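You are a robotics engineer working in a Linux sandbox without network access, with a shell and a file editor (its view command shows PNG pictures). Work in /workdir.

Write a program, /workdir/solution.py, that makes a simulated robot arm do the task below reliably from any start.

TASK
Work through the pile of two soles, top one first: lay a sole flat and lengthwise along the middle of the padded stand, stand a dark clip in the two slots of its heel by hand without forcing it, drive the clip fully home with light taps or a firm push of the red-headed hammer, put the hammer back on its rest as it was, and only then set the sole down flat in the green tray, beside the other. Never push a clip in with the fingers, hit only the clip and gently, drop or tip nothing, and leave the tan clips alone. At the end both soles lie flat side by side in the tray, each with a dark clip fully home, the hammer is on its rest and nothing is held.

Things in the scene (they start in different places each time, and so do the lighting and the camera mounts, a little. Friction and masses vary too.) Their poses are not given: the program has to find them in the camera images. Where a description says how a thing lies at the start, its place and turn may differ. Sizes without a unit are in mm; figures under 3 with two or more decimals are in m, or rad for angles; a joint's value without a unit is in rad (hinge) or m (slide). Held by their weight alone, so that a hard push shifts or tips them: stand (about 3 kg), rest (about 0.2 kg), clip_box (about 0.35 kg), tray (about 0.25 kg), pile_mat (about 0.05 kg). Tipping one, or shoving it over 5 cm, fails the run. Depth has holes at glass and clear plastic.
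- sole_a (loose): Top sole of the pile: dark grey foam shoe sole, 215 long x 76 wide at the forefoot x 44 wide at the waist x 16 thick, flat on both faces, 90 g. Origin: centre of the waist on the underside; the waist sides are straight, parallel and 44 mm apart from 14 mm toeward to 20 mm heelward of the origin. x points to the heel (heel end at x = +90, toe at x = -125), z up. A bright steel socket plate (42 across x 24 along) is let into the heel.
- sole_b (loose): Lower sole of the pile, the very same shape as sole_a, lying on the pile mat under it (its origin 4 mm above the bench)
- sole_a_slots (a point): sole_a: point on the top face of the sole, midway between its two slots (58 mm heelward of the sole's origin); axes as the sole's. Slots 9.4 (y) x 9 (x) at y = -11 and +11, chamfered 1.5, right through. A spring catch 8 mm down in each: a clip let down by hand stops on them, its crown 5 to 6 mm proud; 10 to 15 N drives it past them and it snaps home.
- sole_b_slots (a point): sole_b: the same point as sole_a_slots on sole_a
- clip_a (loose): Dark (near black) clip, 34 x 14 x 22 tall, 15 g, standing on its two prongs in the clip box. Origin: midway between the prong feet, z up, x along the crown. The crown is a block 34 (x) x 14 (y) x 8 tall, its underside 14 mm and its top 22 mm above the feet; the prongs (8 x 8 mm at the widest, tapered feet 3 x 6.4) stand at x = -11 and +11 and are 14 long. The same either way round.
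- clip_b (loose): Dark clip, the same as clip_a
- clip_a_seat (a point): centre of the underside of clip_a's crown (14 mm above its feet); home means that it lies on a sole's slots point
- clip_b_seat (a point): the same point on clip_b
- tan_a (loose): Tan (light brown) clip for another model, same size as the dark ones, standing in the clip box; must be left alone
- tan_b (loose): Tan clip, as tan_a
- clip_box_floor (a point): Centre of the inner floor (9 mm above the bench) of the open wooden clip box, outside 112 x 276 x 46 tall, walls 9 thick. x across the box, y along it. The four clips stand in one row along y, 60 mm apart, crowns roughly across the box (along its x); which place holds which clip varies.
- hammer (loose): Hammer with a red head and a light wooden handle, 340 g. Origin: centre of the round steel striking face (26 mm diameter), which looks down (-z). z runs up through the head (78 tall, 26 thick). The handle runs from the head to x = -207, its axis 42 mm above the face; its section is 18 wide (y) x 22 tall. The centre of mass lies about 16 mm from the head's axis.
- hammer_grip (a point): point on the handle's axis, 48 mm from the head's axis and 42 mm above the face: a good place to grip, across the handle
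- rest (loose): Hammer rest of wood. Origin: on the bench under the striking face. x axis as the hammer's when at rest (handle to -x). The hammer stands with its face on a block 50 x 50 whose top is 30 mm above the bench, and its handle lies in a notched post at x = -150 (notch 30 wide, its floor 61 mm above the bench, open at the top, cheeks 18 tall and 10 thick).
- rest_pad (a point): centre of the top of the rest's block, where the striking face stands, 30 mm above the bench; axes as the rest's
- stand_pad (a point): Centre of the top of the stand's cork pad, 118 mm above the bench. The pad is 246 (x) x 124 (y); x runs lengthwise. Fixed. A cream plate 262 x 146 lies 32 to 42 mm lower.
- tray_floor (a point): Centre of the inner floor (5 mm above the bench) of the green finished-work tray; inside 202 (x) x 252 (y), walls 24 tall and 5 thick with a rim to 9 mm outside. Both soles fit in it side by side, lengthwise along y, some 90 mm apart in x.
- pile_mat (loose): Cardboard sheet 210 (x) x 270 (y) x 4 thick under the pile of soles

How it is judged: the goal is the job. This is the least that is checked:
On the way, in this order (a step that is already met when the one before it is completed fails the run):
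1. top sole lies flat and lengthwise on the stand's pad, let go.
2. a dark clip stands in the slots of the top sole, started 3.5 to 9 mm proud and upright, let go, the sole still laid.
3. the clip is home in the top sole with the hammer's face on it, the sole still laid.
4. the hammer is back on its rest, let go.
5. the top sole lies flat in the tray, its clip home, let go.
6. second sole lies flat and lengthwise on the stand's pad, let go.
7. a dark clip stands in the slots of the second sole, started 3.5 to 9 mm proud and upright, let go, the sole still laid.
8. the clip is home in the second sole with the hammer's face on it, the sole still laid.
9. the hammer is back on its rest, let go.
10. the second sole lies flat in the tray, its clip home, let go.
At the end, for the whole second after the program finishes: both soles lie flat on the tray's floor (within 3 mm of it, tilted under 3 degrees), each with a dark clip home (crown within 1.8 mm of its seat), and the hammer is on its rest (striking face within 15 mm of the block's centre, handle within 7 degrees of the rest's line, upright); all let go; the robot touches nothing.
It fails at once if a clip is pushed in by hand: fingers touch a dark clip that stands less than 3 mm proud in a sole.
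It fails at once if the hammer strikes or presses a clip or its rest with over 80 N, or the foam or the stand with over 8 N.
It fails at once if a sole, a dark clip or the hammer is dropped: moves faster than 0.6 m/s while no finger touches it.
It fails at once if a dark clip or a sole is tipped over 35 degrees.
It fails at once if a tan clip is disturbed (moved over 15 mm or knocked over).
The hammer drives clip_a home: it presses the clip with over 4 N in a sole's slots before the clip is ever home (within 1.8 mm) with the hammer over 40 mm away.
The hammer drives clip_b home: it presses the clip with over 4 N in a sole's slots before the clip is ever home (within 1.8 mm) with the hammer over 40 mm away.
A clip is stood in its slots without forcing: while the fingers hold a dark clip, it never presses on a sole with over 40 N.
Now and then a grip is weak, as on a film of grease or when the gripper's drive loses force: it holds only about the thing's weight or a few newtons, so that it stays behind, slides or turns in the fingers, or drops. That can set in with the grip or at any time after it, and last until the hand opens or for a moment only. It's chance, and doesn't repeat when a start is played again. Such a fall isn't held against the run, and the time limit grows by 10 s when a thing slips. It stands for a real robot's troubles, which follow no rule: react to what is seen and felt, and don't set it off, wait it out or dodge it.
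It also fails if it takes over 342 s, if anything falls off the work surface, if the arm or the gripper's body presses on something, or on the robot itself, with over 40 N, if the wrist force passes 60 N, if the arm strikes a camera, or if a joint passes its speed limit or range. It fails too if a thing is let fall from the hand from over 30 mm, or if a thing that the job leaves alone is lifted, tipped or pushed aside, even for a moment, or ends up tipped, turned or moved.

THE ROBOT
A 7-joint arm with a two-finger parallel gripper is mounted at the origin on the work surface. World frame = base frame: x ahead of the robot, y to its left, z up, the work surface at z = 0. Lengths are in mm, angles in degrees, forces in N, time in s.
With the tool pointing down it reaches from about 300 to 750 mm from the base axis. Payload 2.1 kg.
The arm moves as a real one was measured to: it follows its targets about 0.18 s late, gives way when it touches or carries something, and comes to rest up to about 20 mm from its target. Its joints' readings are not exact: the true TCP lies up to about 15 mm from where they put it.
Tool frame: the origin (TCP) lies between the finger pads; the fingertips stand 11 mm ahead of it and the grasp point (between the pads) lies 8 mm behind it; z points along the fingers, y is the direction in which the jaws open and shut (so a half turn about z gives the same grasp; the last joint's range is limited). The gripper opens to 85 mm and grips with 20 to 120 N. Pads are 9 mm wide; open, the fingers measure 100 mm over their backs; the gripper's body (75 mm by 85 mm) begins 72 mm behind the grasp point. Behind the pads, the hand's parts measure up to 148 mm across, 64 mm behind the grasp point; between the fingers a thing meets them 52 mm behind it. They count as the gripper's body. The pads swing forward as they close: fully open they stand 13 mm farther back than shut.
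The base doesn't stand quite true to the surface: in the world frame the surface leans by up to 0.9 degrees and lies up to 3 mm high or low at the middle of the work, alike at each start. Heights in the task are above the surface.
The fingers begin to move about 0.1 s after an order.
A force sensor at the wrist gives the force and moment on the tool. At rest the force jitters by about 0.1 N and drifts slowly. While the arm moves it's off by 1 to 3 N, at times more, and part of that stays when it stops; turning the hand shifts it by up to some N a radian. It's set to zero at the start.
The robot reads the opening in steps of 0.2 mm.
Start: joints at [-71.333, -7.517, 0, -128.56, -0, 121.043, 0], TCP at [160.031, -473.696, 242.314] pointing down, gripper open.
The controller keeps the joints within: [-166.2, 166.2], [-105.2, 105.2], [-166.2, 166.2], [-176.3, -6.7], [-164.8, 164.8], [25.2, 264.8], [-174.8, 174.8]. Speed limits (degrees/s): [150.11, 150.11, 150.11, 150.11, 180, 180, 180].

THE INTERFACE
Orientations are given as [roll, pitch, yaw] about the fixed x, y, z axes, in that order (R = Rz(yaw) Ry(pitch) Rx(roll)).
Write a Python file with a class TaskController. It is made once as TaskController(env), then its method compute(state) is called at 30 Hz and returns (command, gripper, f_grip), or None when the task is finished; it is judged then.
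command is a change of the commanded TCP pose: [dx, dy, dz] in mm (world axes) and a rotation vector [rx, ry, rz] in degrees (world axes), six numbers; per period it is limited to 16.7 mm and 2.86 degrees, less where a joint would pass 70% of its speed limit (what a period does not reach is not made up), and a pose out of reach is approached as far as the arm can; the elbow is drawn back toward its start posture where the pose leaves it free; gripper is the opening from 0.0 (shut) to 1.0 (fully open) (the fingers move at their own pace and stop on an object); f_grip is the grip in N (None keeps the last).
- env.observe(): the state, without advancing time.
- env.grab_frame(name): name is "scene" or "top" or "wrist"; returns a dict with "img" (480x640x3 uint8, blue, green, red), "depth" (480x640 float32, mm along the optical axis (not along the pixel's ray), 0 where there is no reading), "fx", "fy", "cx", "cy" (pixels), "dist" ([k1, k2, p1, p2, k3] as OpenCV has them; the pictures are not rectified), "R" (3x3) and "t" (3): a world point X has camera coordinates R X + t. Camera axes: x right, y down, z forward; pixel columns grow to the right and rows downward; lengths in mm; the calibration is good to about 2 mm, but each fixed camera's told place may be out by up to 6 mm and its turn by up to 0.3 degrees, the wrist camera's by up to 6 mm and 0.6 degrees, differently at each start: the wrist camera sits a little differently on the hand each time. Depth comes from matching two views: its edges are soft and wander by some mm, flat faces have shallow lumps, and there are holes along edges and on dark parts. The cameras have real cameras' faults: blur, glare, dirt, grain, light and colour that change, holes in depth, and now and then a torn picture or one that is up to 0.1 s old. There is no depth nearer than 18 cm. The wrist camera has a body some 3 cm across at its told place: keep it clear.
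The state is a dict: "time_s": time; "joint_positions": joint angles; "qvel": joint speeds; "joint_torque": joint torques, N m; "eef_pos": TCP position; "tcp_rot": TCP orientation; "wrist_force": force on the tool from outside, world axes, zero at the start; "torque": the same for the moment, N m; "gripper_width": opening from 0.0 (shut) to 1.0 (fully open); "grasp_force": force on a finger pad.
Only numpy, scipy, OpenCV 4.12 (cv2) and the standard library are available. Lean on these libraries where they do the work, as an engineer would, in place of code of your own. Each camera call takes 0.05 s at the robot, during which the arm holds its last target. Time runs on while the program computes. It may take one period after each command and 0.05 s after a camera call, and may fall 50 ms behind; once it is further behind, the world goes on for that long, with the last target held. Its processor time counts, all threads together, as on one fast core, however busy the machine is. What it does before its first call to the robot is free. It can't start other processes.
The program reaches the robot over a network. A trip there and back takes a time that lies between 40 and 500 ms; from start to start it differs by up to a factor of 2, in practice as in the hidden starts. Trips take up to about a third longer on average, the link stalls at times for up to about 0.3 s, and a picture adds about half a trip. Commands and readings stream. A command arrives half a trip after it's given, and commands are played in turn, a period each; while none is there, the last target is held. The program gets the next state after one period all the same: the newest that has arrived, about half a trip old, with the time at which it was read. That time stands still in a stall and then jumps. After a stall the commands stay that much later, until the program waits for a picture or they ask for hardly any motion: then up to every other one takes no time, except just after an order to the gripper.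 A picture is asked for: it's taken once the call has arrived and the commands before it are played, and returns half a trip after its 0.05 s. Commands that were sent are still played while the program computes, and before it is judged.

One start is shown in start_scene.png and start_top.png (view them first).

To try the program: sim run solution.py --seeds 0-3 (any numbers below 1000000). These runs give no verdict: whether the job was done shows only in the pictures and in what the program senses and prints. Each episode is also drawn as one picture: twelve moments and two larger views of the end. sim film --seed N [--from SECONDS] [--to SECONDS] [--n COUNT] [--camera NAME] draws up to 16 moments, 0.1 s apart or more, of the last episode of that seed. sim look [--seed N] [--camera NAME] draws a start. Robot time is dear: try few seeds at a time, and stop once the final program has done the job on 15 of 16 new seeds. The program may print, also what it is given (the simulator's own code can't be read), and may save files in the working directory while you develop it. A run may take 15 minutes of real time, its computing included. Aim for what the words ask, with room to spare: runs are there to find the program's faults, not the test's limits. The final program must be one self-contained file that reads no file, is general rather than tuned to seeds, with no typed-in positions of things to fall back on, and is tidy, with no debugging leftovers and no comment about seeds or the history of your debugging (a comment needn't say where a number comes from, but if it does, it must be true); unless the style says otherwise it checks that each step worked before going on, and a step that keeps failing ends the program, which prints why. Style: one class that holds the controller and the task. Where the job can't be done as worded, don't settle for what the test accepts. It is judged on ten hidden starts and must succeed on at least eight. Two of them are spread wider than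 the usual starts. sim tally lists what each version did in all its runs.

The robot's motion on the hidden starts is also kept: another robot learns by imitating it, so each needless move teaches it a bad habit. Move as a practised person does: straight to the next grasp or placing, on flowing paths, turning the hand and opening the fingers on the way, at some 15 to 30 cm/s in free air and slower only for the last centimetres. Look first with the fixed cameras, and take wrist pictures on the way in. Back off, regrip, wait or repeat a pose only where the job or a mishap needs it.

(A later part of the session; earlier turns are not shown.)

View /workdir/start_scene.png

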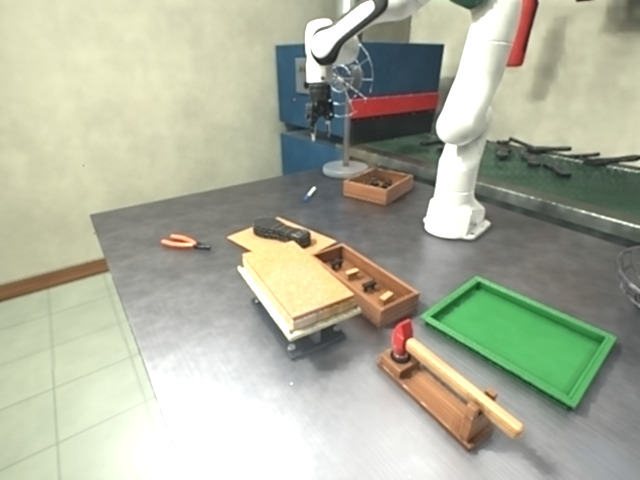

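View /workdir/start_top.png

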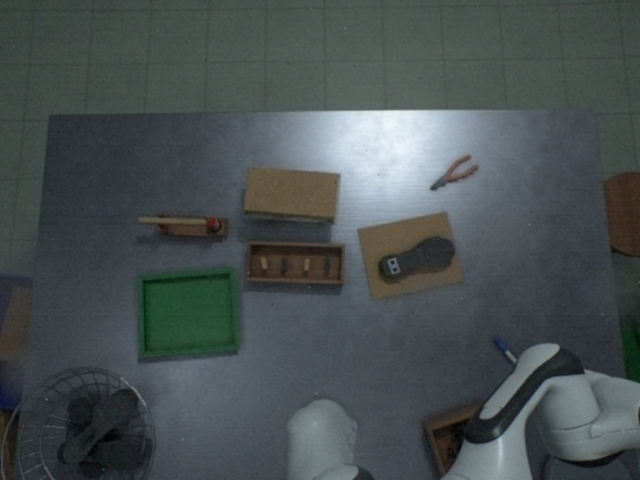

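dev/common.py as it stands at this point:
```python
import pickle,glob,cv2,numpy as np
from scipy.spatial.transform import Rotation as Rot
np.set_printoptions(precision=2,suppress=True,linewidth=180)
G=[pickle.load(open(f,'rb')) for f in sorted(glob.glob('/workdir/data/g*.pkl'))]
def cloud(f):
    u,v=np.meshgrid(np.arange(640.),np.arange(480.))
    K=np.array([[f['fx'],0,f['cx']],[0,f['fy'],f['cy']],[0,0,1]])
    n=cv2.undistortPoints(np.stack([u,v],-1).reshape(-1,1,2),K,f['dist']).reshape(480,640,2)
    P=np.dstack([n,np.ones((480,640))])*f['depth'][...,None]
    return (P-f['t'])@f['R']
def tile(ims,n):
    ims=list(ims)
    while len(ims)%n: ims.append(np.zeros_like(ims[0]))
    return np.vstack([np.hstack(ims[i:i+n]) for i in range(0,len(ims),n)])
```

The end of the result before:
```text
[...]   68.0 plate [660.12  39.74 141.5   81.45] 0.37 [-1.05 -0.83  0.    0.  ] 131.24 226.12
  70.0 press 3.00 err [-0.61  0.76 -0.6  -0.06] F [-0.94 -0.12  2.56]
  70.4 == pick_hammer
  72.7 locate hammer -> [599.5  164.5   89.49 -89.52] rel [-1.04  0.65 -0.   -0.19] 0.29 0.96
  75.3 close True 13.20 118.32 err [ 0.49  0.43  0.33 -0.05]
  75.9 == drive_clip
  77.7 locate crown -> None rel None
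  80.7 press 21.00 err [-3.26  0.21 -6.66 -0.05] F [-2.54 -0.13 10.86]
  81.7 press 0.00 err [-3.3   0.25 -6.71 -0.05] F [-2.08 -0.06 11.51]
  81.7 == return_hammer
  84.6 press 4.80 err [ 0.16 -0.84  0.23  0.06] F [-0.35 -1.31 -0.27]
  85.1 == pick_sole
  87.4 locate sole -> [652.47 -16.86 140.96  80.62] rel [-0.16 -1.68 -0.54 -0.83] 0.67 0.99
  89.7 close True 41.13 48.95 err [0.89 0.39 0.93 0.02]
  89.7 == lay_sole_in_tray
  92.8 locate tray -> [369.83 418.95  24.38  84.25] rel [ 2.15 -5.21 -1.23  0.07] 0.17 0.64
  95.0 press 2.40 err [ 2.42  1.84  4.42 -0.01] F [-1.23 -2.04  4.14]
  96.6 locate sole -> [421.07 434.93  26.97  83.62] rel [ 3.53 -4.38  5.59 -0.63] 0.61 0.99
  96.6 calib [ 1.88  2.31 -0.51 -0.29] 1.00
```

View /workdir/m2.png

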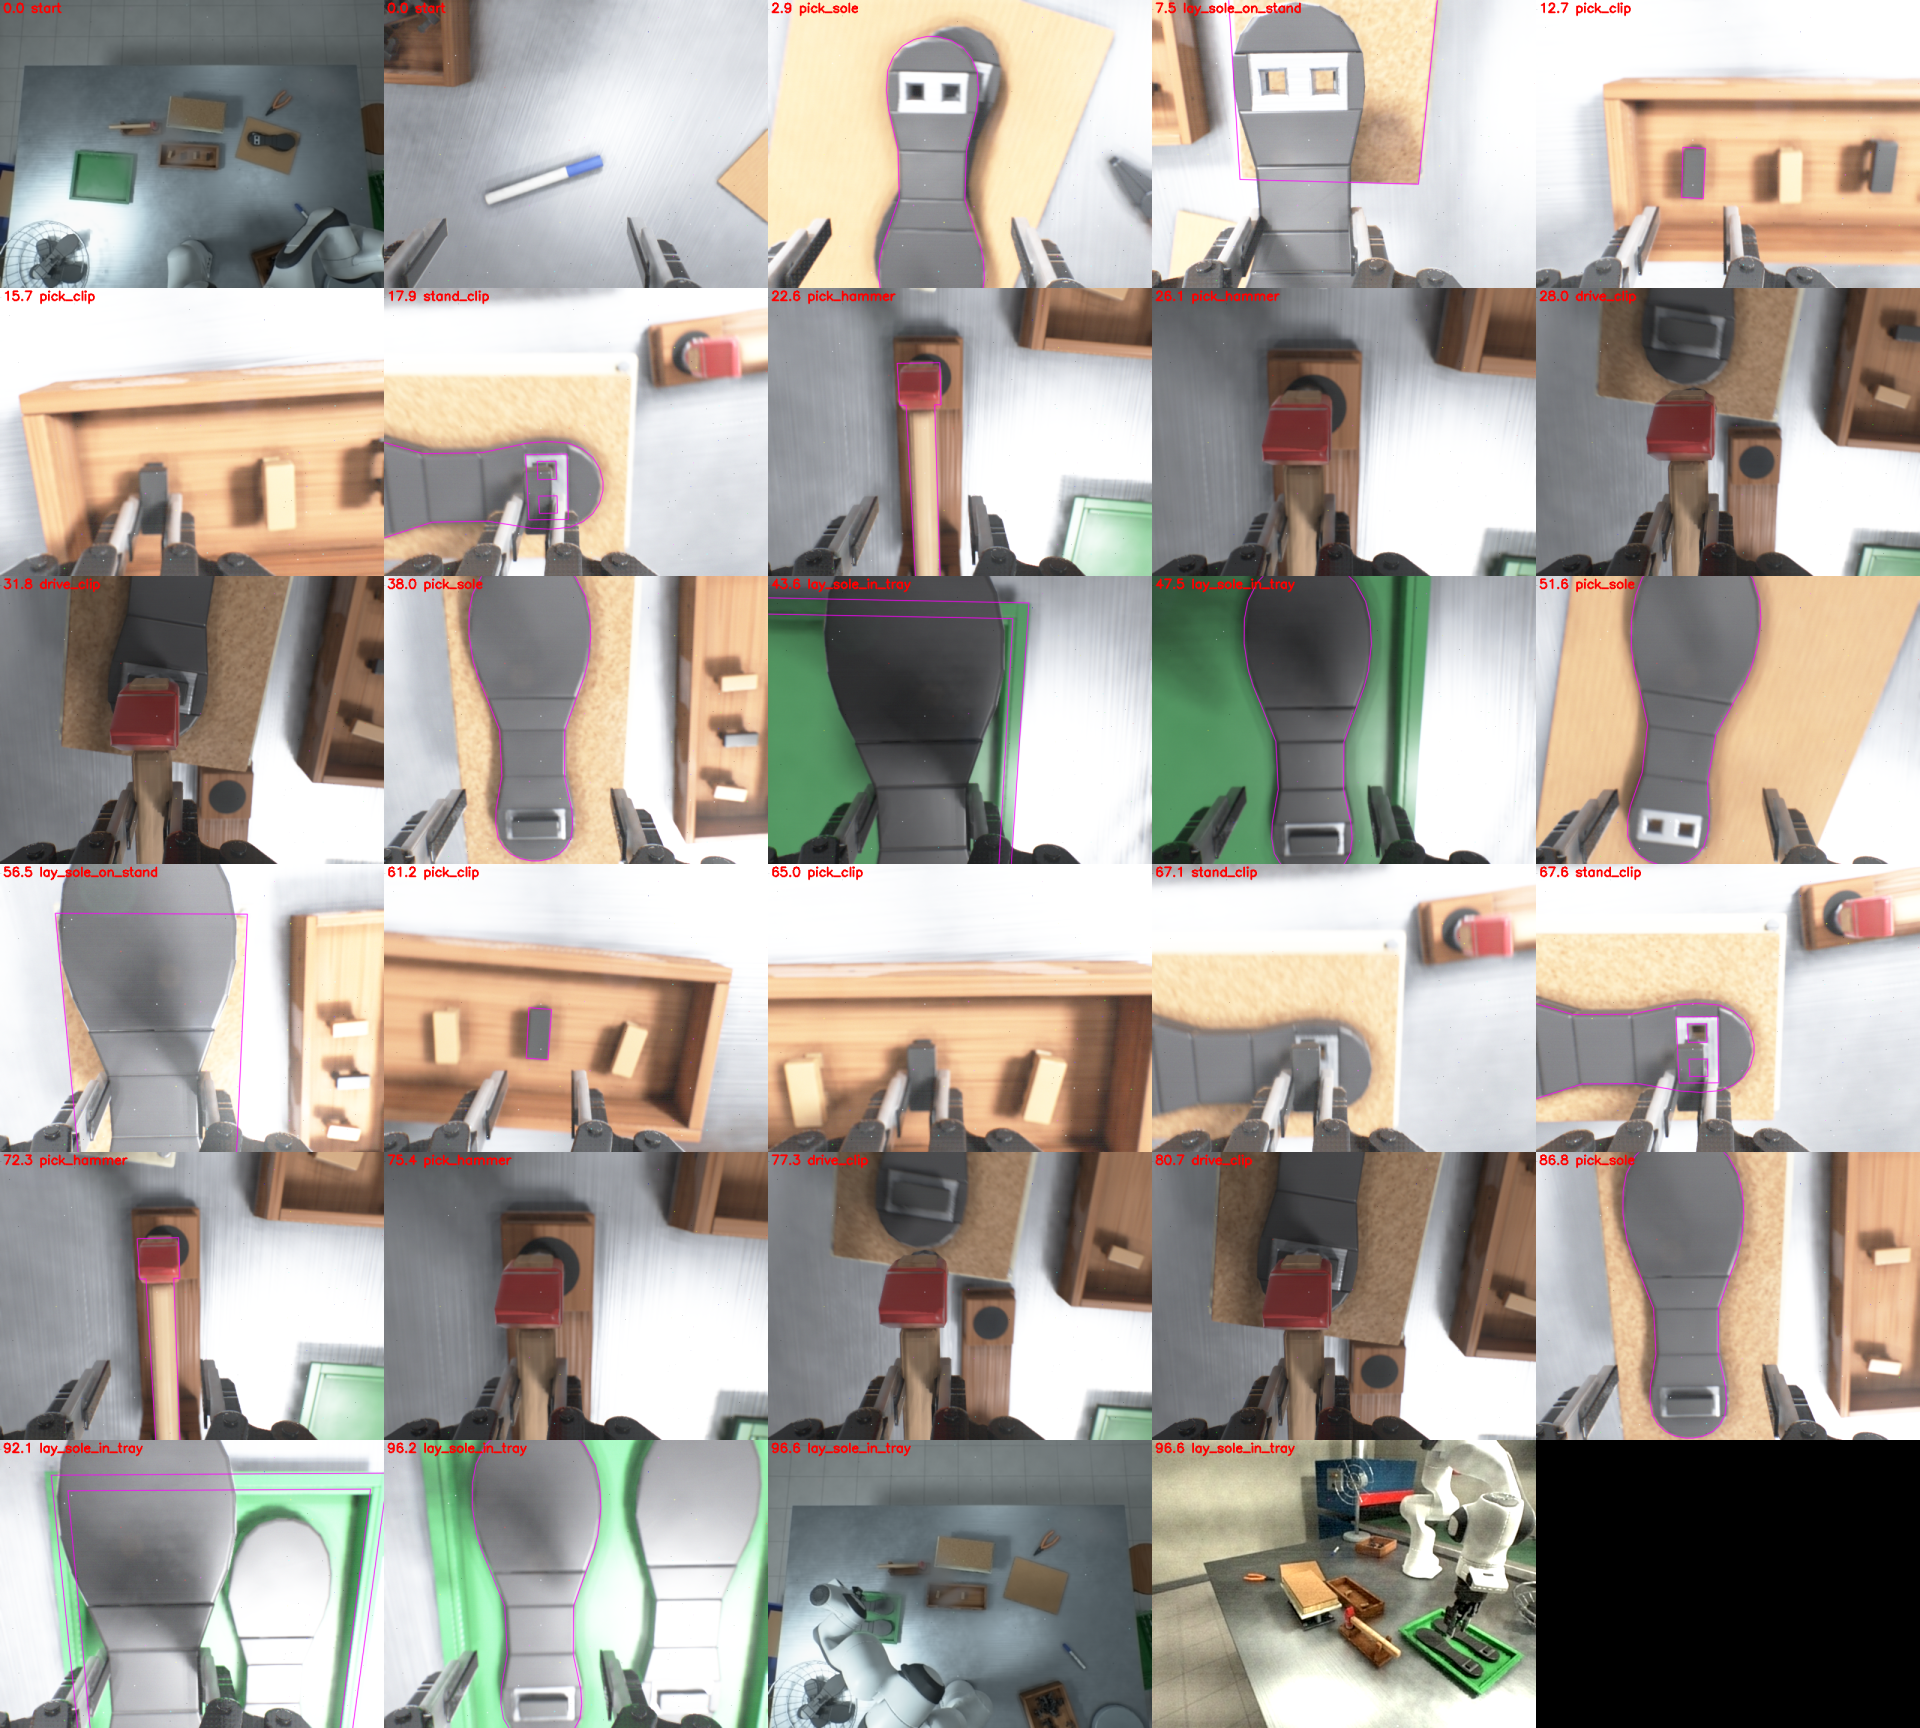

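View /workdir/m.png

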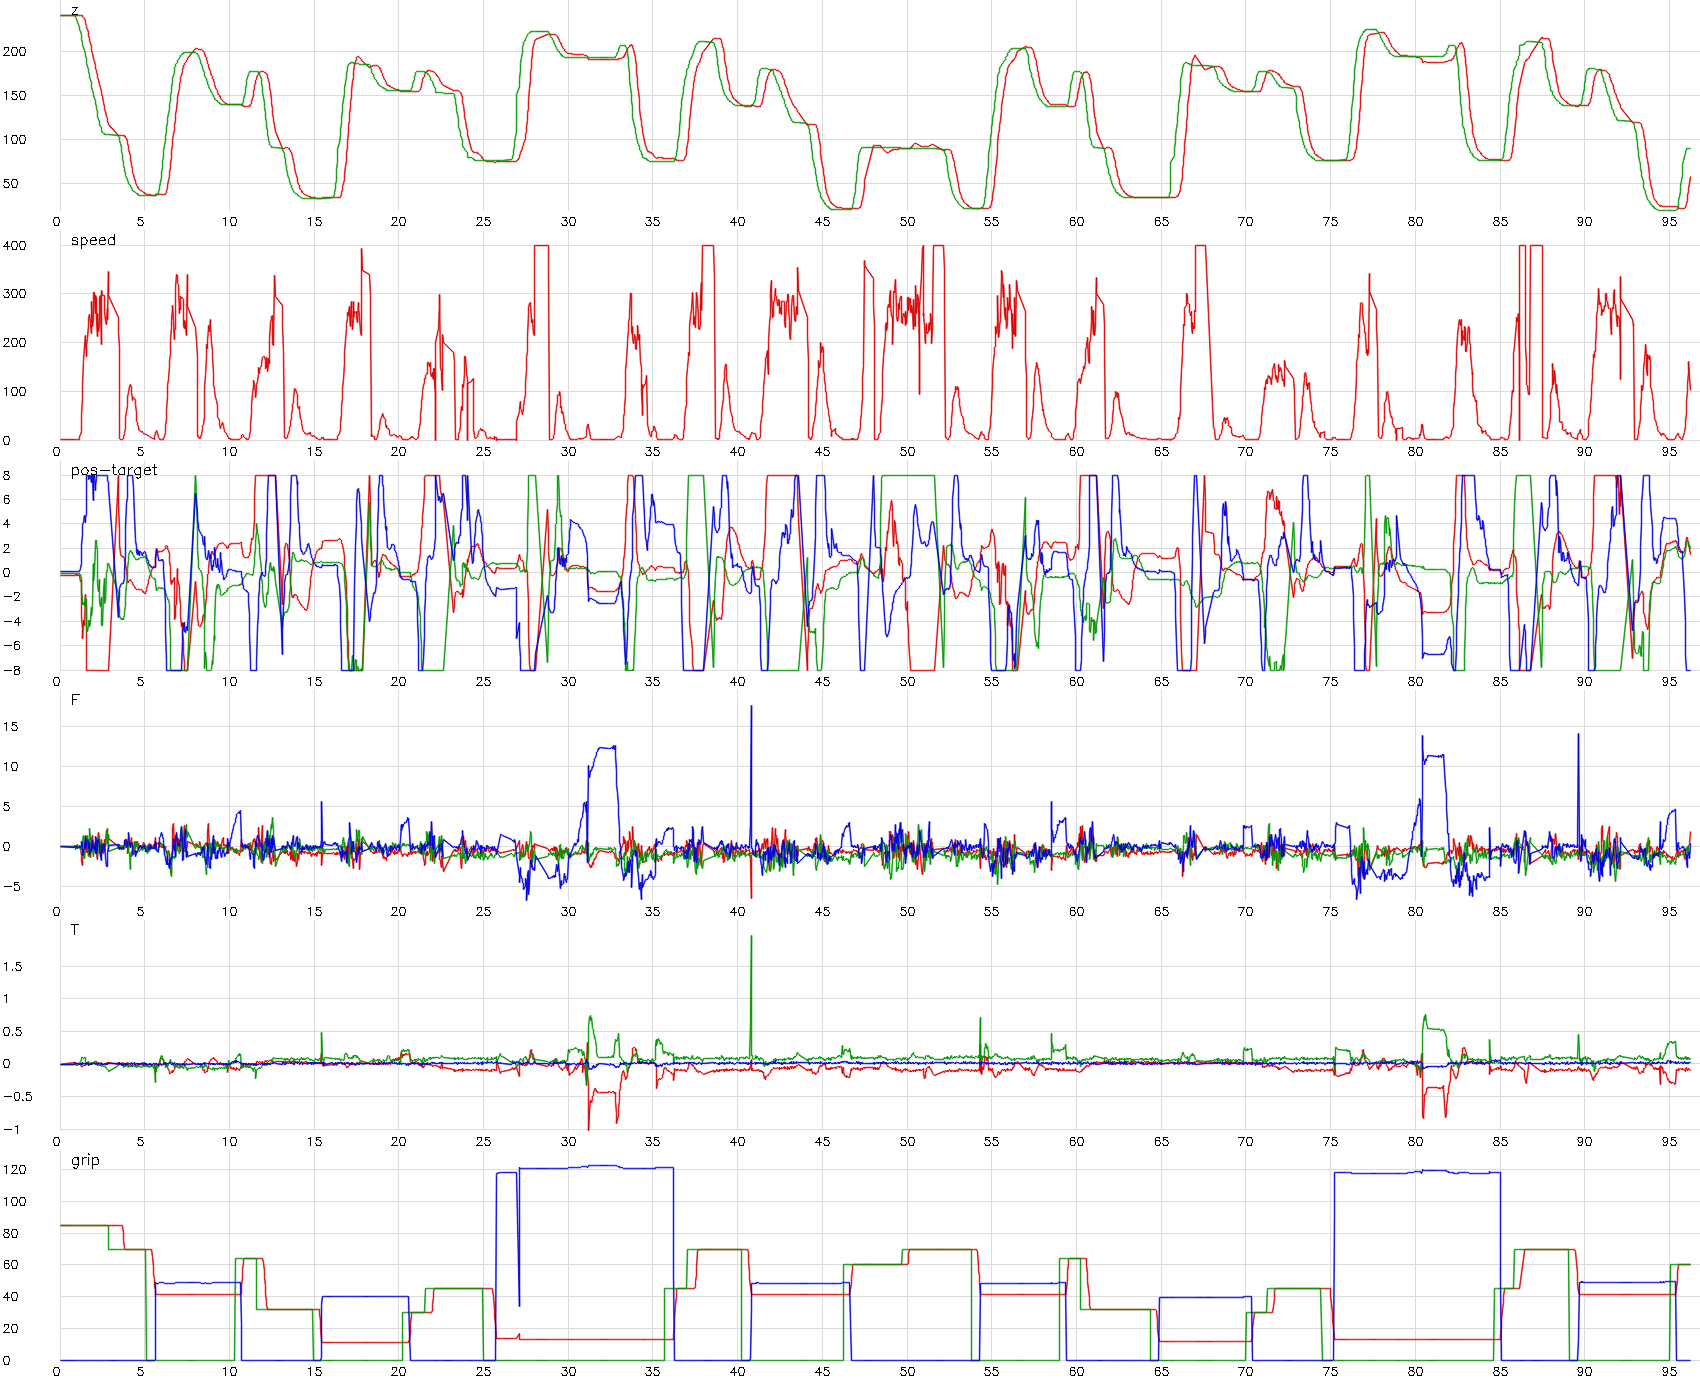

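```bash
cd /workdir/dev; python3 show.py 0 12 36 >/dev/null; python3 - <<'E'
from common import *
d=pickle.load(open('/workdir/data/s0.pkl','rb'))
for r in d['fr'][2:-2]:
    f=r['f'];R=f['R'].T@Rot.from_euler('xyz',[-16.58,.03,-90],degrees=True).as_matrix().T;p=-f['R'].T@f['t']-R@[-80.55,-19.38,-159.8]
    print(r['t'],r['tag'],p-r['target'][:3],r['st']['eef_pos']-p)
for l in d['log']:
    if 26.6<l[0]['time_s']<27.5: print(l[0]['time_s'],l[0]['eef_pos'],l[0]['gripper_width']*85,l[0]['grasp_force'],l[0]['wrist_force'])
E
```

View /workdir/m.png

View /workdir/m2.png

```text
2.8583 pick_sole [-2.56  0.68 -1.72] [ 2.81 -2.32 -0.75]
7.5333 lay_sole_on_stand [-7.59  0.07  1.78] [2.52 0.26 3.12]
12.7 pick_clip [ 5.6  -3.48  0.14] [-3.04  0.23 -1.28]
15.6667 pick_clip [2.59 0.83 0.6 ] [0. 0. 0.]
17.8583 stand_clip [-8.42 -0.83 -4.27] [7.29 1.42 0.24]
22.6167 pick_hammer [-0.72 -2.47  3.06] [-0.85  1.81 -0.55]
26.0917 pick_hammer [ 0.34  0.72 -1.33] [ 0.   -0.    0.01]
28.0417 drive_clip [-5.04  1.61 -4.74] [ 4.73 -0.63  1.22]
31.8167 drive_clip [-1.59  0.07 -2.54] [0.01 0.   0.  ]
37.9667 pick_sole [-7.87  2.76  5.43] [ 2.76 -1.46 -0.73]
43.5917 lay_sole_in_tray [-3.83 -6.27  0.37] [-0.76  0.64 -1.53]
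47.5083 lay_sole_in_tray [-0.1  -0.93 -2.1 ] [0.25 0.69 4.19]
51.6083 pick_sole [-6.36  6.34 -1.75] [ 4.37 -4.25 -0.74]
56.5167 lay_sole_on_stand [-6.93 -0.97  3.71] [ 2.46  0.37 -0.73]
61.2 pick_clip [ 7.3  -2.45  0.63] [-3.97 -0.14 -1.55]
65.0417 pick_clip [ 1.17 -0.59  0.09] [ 0.01 -0.    0.01]
67.075 stand_clip [-9.8  -2.67 -5.4 ] [ 7.49  0.41 -0.22]
67.625 stand_clip [ 0.91 -2.03 -2.07] [0.27 0.01 0.3 ]
72.325 pick_hammer [-0.12 -0.7   1.43] [-0.38  0.68 -0.38]
75.4083 pick_hammer [0.47 0.42 0.35] [0.   0.02 0.02]
77.3083 drive_clip [-5.35  1.76 -4.32] [ 4.01 -1.21  0.13]
80.7417 drive_clip [-3.31  0.22 -6.71] [0.01 0.02 0.01]
86.8 pick_sole [-7.79  0.81  6.35] [ 3.13 -0.65 -0.91]
92.1333 lay_sole_in_tray [-3.45 -7.57 -3.61] [1.12 0.55 0.95]
96.2083 lay_sole_in_tray [-0.1   1.39 -1.6 ] [0.31 0.46 4.  ]
26.6583 [598.71 208.19  75.19] 13.417857142857143 118.16505237926322 [-0.41 -0.83  0.95]
26.6917 [598.7  208.17  75.19] 13.417857142857143 118.16493260241259 [-0.38 -0.92  0.76]
26.725 [598.7  208.18  75.18] 13.417857142857143 118.16428490776161 [-0.34 -0.98  0.83]
26.75 [598.7  208.19  75.19] 13.417857142857143 118.1647650537343 [-0.44 -1.03  0.7 ]
26.7833 [598.7  208.16  75.19] 13.417857142857143 118.1645167680108 [-0.28 -1.25  0.76]
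26.8 [598.7  208.18  75.19] 13.417857142857143 118.16363326493956 [-0.49 -1.21  0.58]
26.8333 [598.7  208.17  75.19] 13.417857142857143 118.16387973130986 [-0.43 -0.95  0.9 ]
26.8917 [598.72 208.19  75.23] 13.417857142857143 118.14145225182074 [-0.33 -0.75  0.4 ]
26.9167 [598.73 208.17  75.26] 13.417857142857143 117.99062096552007 [-0.17 -0.83 -1.22]
26.9167 [598.73 208.17  75.26] 13.417857142857143 117.99062096552007 [-0.17 -0.83 -1.22]
26.9167 [598.73 208.17  75.26] 13.417857142857143 117.99062096552007 [-0.17 -0.83 -1.22]
26.9167 [598.73 208.17  75.26] 13.417857142857143 117.99062096552007 [-0.17 -0.83 -1.22]
26.9167 [598.73 208.17  75.26] 13.417857142857143 117.99062096552007 [-0.17 -0.83 -1.22]
26.9167 [598.73 208.17  75.26] 13.417857142857143 117.99062096552007 [-0.17 -0.83 -1.22]
27.1083 [599.82 207.88  79.51] 16.497365339578455 33.920652866363525 [ 0.83 -0.75 -3.54]
27.1417 [599.74 207.7   81.53] 12.977927400468383 121.11751593067311 [ 0.17 -1.75 -4.44]
27.1917 [599.48 207.54  84.87] 12.977927400468383 120.66219696309417 [-1.16 -1.15 -2.61]
27.2083 [599.43 207.5   86.01] 12.977927400468383 120.66500753047876 [-1.21 -1.57 -3.49]
27.2417 [599.35 207.52  88.19] 12.977927400468383 120.67487910040654 [-0.45 -0.95 -3.77]
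27.275 [599.32 207.56  90.13] 12.977927400468383 120.68933934671804 [ 0.12 -1.38 -4.02]
27.3083 [599.34 207.63  91.84] 12.977927400468383 120.69841286167502 [ 0.26 -0.85 -4.5 ]
27.35 [599.21 207.69  93.73] 12.977927400468383 120.69810227723792 [-0.38 -0.6  -4.61]
27.3833 [598.96 207.62  95.43] 12.977927400468383 120.69805283448659 [-0.74 -1.2  -5.36]
27.425 [598.59 207.53  98.25] 12.977927400468383 120.7449125032872 [-1.21 -1.09 -5.04]
27.4583 [598.46 207.46 101.41] 12.977927400468383 120.78205800033174 [-0.84 -0.95 -4.91]
27.4917 [598.48 207.45 105.5 ] 12.977927400468383 120.80685317516327 [-0.78 -0.16 -3.98]
```

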